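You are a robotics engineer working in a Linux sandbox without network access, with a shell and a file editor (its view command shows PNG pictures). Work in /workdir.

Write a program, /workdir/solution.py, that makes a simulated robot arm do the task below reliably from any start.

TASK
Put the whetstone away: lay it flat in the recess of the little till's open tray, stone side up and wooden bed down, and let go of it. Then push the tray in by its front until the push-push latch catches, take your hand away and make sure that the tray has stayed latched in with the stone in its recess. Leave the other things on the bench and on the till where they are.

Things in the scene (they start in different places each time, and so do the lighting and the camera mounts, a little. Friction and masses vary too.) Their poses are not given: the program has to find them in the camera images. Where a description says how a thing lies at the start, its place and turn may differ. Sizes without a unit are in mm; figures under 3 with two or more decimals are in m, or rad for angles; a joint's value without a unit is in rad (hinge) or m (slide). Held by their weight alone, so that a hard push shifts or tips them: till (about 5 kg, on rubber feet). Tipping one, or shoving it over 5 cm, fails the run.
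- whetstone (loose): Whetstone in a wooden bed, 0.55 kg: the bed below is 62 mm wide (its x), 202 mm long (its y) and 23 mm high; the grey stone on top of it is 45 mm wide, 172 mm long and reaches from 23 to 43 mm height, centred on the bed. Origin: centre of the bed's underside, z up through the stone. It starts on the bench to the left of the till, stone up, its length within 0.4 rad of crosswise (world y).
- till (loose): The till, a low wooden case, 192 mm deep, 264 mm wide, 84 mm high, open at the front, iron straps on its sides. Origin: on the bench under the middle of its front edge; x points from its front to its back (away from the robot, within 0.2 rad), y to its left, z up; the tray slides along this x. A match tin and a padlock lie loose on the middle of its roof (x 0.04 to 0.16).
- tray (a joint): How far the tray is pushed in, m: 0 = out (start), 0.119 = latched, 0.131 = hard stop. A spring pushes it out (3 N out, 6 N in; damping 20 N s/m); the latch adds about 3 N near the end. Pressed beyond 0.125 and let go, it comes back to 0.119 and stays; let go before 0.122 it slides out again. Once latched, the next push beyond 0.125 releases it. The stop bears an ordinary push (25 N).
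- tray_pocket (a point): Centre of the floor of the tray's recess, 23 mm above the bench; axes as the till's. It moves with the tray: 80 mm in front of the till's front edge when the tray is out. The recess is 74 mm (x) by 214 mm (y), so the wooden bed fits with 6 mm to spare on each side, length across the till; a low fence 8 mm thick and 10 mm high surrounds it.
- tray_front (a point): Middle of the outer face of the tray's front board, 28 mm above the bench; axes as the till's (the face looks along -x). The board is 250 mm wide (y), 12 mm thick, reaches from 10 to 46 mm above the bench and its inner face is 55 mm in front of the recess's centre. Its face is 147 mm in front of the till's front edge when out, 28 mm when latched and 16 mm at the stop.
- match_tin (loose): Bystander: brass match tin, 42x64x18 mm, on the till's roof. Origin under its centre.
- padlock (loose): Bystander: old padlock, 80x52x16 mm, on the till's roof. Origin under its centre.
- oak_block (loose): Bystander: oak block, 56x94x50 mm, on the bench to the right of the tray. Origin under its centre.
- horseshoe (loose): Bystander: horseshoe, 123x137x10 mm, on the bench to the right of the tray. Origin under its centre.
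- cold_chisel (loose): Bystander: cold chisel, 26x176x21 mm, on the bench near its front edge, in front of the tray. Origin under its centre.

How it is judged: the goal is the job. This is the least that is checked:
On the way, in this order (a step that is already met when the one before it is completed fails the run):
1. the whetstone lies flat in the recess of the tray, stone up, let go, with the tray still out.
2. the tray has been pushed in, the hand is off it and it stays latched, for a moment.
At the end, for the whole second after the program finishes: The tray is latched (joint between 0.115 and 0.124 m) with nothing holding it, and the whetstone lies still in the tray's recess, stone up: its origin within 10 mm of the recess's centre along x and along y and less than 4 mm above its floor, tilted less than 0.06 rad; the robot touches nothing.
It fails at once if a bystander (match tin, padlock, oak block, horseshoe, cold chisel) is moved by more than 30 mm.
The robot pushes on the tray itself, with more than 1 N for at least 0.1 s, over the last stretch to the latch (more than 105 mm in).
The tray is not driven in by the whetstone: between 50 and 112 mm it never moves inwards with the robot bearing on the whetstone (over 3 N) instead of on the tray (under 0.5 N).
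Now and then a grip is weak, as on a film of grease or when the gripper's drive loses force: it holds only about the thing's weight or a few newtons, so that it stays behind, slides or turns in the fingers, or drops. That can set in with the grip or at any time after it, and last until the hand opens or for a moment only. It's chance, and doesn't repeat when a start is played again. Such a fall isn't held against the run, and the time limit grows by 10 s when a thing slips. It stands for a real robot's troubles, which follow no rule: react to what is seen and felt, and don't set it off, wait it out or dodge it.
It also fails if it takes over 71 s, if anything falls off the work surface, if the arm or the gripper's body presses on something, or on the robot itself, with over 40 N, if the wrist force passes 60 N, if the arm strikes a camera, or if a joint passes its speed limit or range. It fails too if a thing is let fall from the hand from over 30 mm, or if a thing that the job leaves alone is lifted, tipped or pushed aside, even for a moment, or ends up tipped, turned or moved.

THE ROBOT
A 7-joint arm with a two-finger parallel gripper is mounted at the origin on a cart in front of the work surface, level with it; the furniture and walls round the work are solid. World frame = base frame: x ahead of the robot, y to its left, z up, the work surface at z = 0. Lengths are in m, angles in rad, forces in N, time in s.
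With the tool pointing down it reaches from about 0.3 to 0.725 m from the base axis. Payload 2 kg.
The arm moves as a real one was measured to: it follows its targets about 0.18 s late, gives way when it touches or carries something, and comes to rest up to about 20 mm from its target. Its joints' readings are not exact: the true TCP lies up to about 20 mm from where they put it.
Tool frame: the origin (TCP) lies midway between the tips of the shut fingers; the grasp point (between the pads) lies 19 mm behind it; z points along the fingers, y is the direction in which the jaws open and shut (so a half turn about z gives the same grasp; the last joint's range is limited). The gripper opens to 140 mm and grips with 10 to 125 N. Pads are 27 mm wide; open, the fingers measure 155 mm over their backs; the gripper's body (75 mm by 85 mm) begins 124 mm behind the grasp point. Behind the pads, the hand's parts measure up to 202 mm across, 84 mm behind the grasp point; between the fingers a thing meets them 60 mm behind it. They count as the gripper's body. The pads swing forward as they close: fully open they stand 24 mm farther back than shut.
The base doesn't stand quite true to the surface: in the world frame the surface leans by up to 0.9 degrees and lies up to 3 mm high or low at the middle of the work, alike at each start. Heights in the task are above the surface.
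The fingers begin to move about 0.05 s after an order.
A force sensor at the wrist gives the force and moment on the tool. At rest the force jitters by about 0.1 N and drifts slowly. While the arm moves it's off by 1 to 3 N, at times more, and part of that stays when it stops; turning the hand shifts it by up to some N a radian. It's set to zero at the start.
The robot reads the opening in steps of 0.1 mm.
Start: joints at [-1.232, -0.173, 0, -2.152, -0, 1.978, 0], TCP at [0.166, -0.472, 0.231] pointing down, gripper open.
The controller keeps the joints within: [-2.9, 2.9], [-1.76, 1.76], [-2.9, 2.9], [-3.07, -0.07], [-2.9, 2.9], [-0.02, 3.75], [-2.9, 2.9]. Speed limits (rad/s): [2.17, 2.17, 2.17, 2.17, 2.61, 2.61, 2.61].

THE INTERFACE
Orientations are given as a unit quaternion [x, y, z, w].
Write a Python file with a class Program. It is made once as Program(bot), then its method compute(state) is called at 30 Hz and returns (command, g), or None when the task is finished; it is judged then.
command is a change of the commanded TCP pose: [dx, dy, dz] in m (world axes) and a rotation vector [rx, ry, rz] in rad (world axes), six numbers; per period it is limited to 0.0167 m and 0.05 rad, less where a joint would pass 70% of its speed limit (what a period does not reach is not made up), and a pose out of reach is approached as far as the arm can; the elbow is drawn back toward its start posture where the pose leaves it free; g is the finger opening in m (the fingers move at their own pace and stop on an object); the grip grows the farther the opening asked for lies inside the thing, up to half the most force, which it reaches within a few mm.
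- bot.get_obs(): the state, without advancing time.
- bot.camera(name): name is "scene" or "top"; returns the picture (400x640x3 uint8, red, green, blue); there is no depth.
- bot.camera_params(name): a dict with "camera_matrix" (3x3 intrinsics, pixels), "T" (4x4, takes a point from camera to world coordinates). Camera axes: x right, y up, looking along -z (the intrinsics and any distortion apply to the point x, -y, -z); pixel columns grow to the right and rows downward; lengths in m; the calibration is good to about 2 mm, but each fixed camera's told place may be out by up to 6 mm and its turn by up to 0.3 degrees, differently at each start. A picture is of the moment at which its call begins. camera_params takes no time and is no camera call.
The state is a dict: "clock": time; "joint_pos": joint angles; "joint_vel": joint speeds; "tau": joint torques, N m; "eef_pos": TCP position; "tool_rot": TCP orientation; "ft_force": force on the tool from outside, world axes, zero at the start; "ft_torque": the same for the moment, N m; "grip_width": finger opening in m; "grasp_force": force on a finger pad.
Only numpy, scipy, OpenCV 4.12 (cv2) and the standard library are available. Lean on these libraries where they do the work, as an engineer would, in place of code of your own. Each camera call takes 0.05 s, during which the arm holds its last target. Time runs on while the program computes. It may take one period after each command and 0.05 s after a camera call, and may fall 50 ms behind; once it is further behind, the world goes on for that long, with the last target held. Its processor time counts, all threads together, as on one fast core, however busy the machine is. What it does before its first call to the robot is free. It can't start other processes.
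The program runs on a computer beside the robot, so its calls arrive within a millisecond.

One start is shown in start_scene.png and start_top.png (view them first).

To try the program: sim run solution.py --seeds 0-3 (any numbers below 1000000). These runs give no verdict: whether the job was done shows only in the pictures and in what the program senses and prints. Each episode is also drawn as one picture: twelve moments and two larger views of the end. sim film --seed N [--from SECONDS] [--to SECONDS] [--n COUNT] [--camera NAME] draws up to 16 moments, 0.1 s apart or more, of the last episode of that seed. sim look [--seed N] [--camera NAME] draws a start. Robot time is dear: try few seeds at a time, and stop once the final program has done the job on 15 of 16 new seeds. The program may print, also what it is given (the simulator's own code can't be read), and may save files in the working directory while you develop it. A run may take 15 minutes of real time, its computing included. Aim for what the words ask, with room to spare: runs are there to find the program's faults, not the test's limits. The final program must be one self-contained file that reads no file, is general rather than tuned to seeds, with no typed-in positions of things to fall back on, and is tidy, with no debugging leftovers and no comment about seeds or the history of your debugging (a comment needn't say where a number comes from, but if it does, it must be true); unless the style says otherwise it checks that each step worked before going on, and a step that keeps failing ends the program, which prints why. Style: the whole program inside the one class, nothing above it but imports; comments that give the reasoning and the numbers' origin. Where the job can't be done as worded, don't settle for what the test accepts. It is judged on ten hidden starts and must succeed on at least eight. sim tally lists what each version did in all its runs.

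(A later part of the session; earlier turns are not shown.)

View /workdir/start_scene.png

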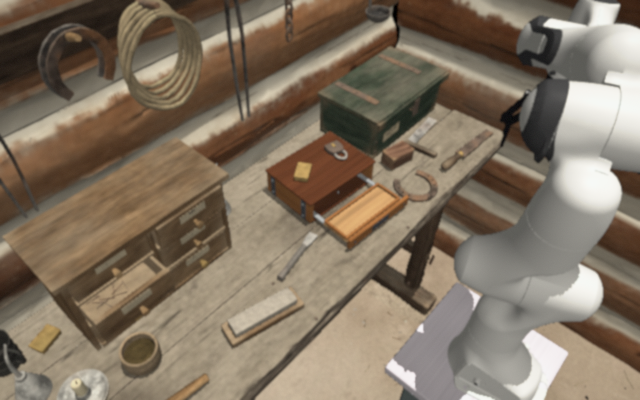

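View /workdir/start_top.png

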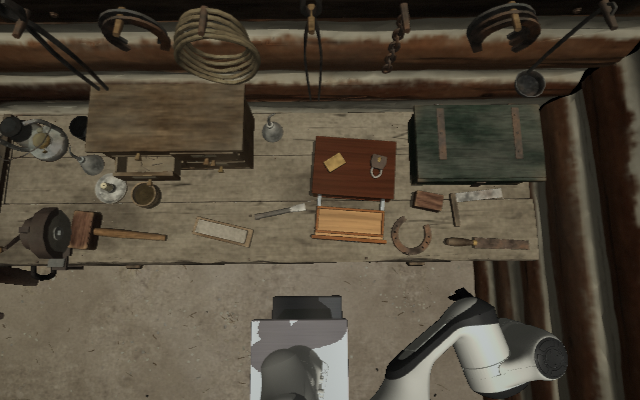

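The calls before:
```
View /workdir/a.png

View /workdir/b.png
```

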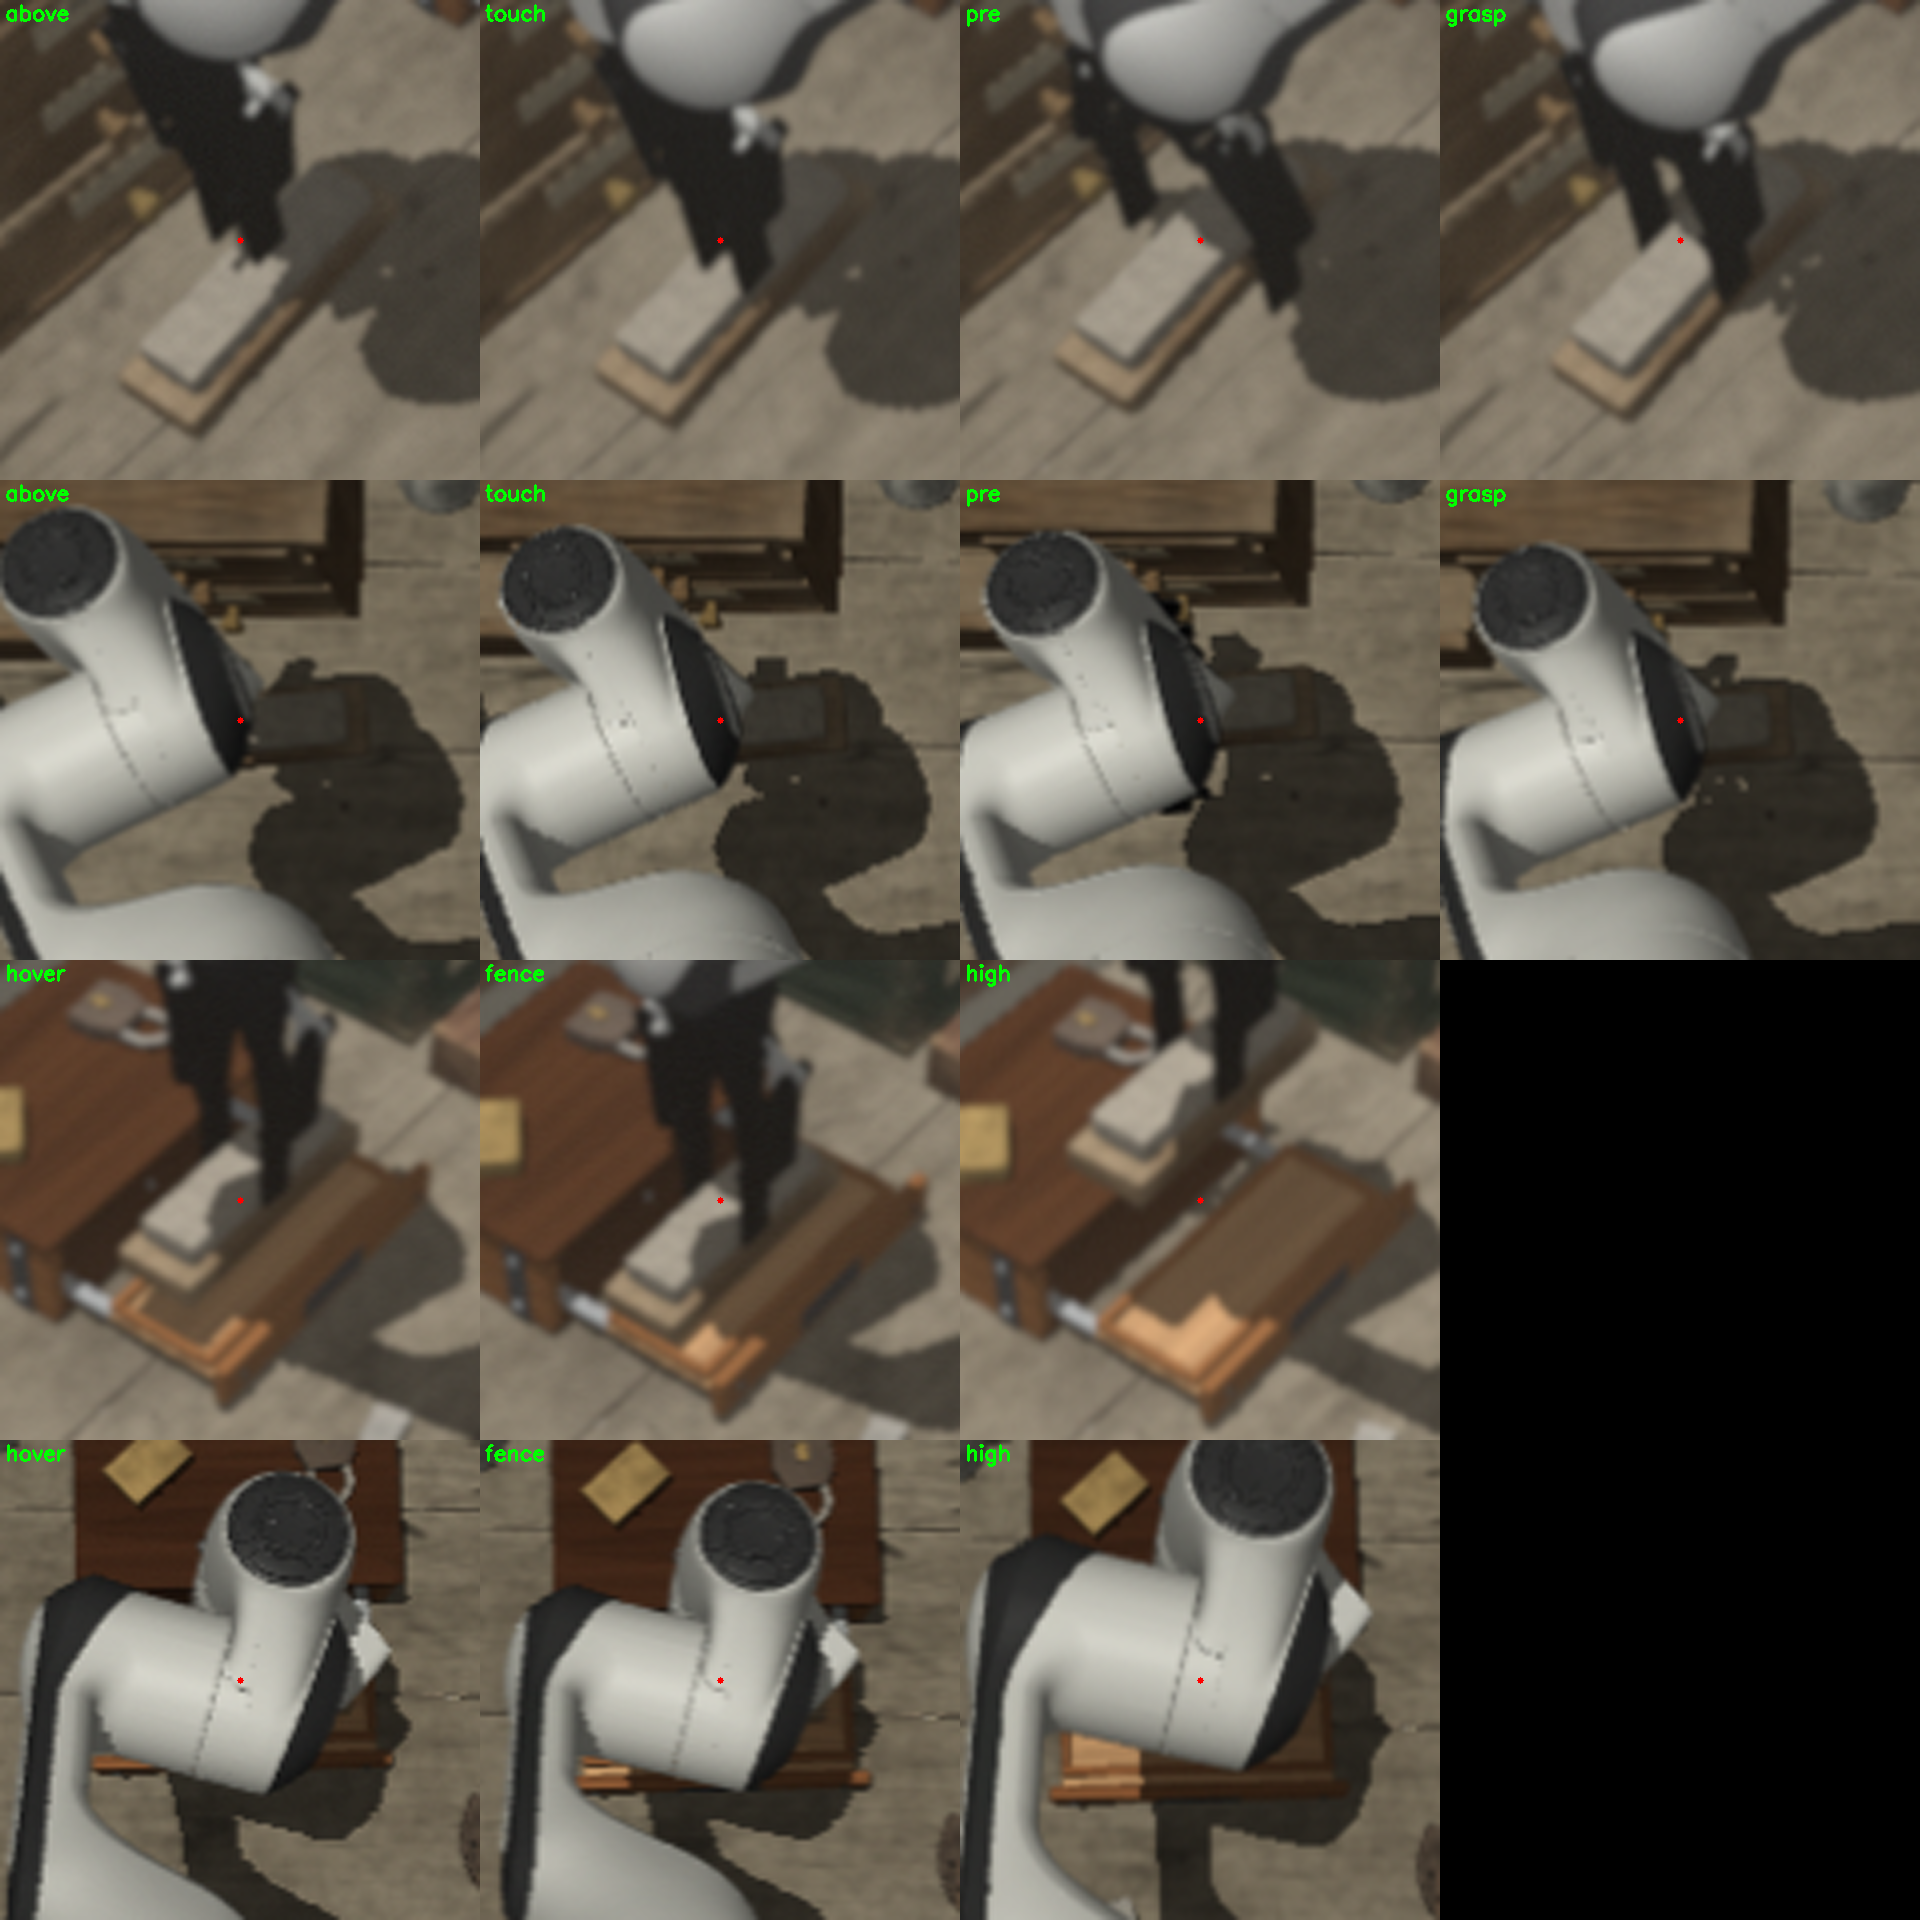

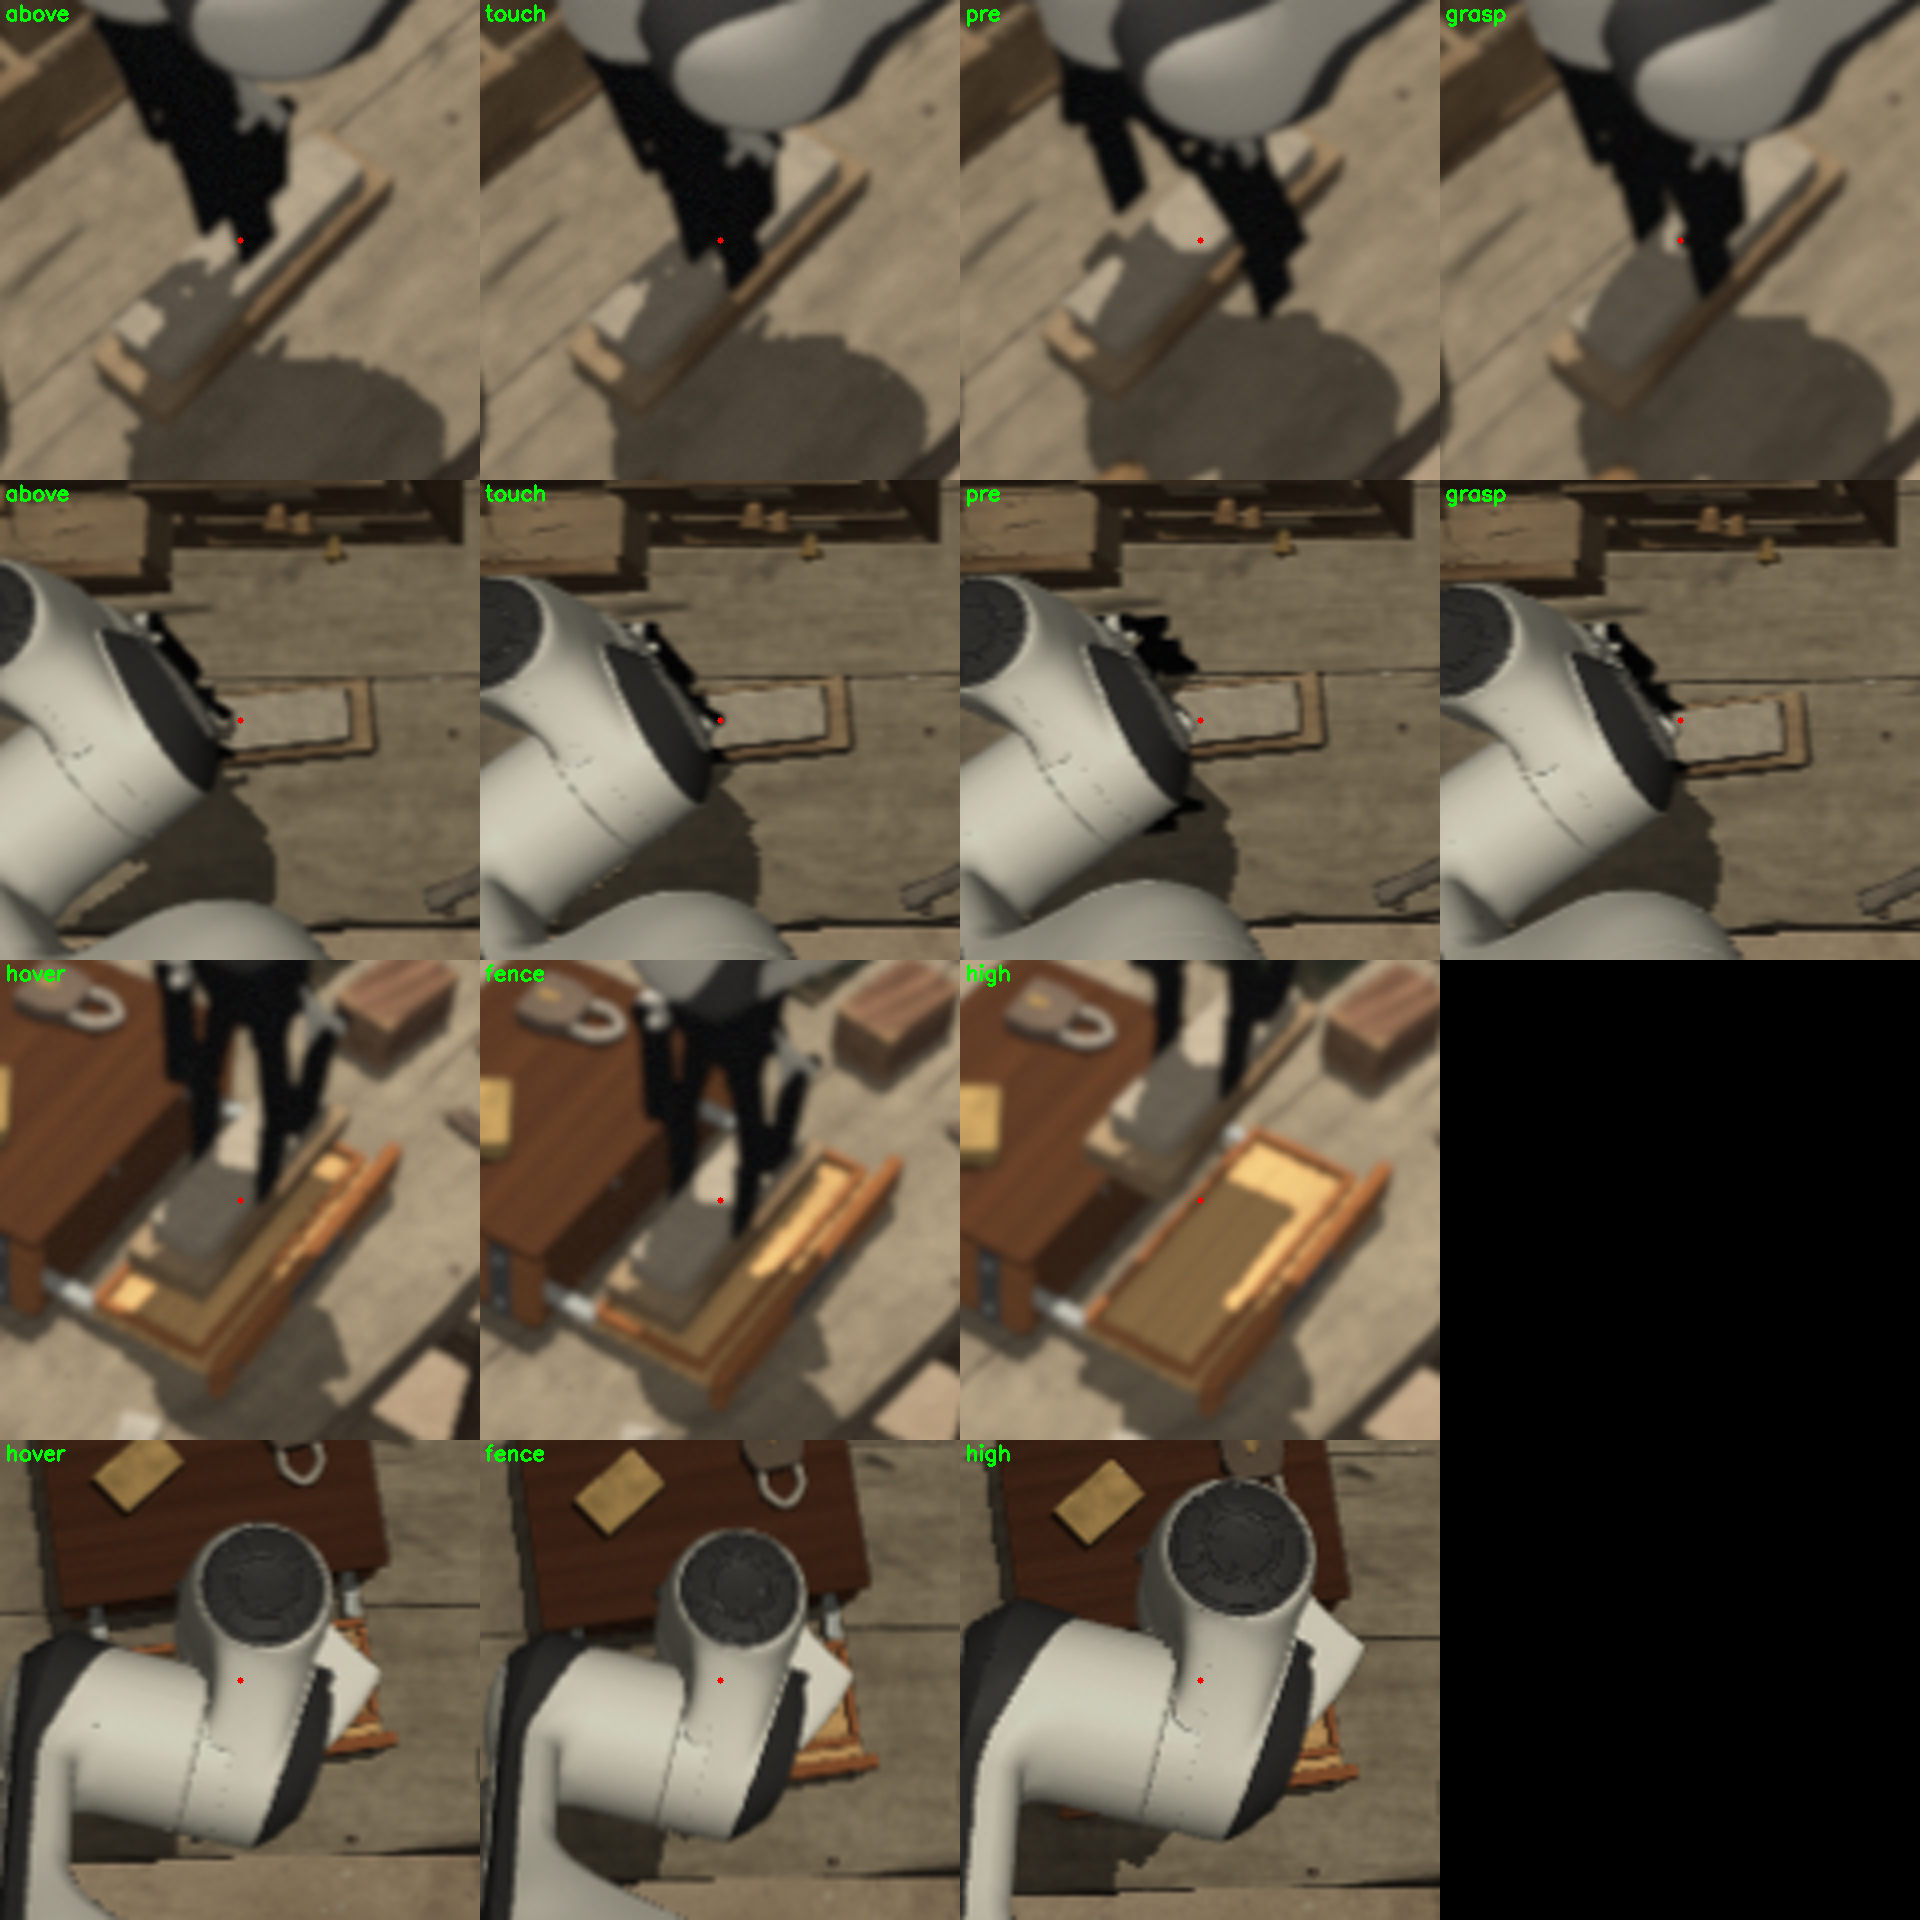

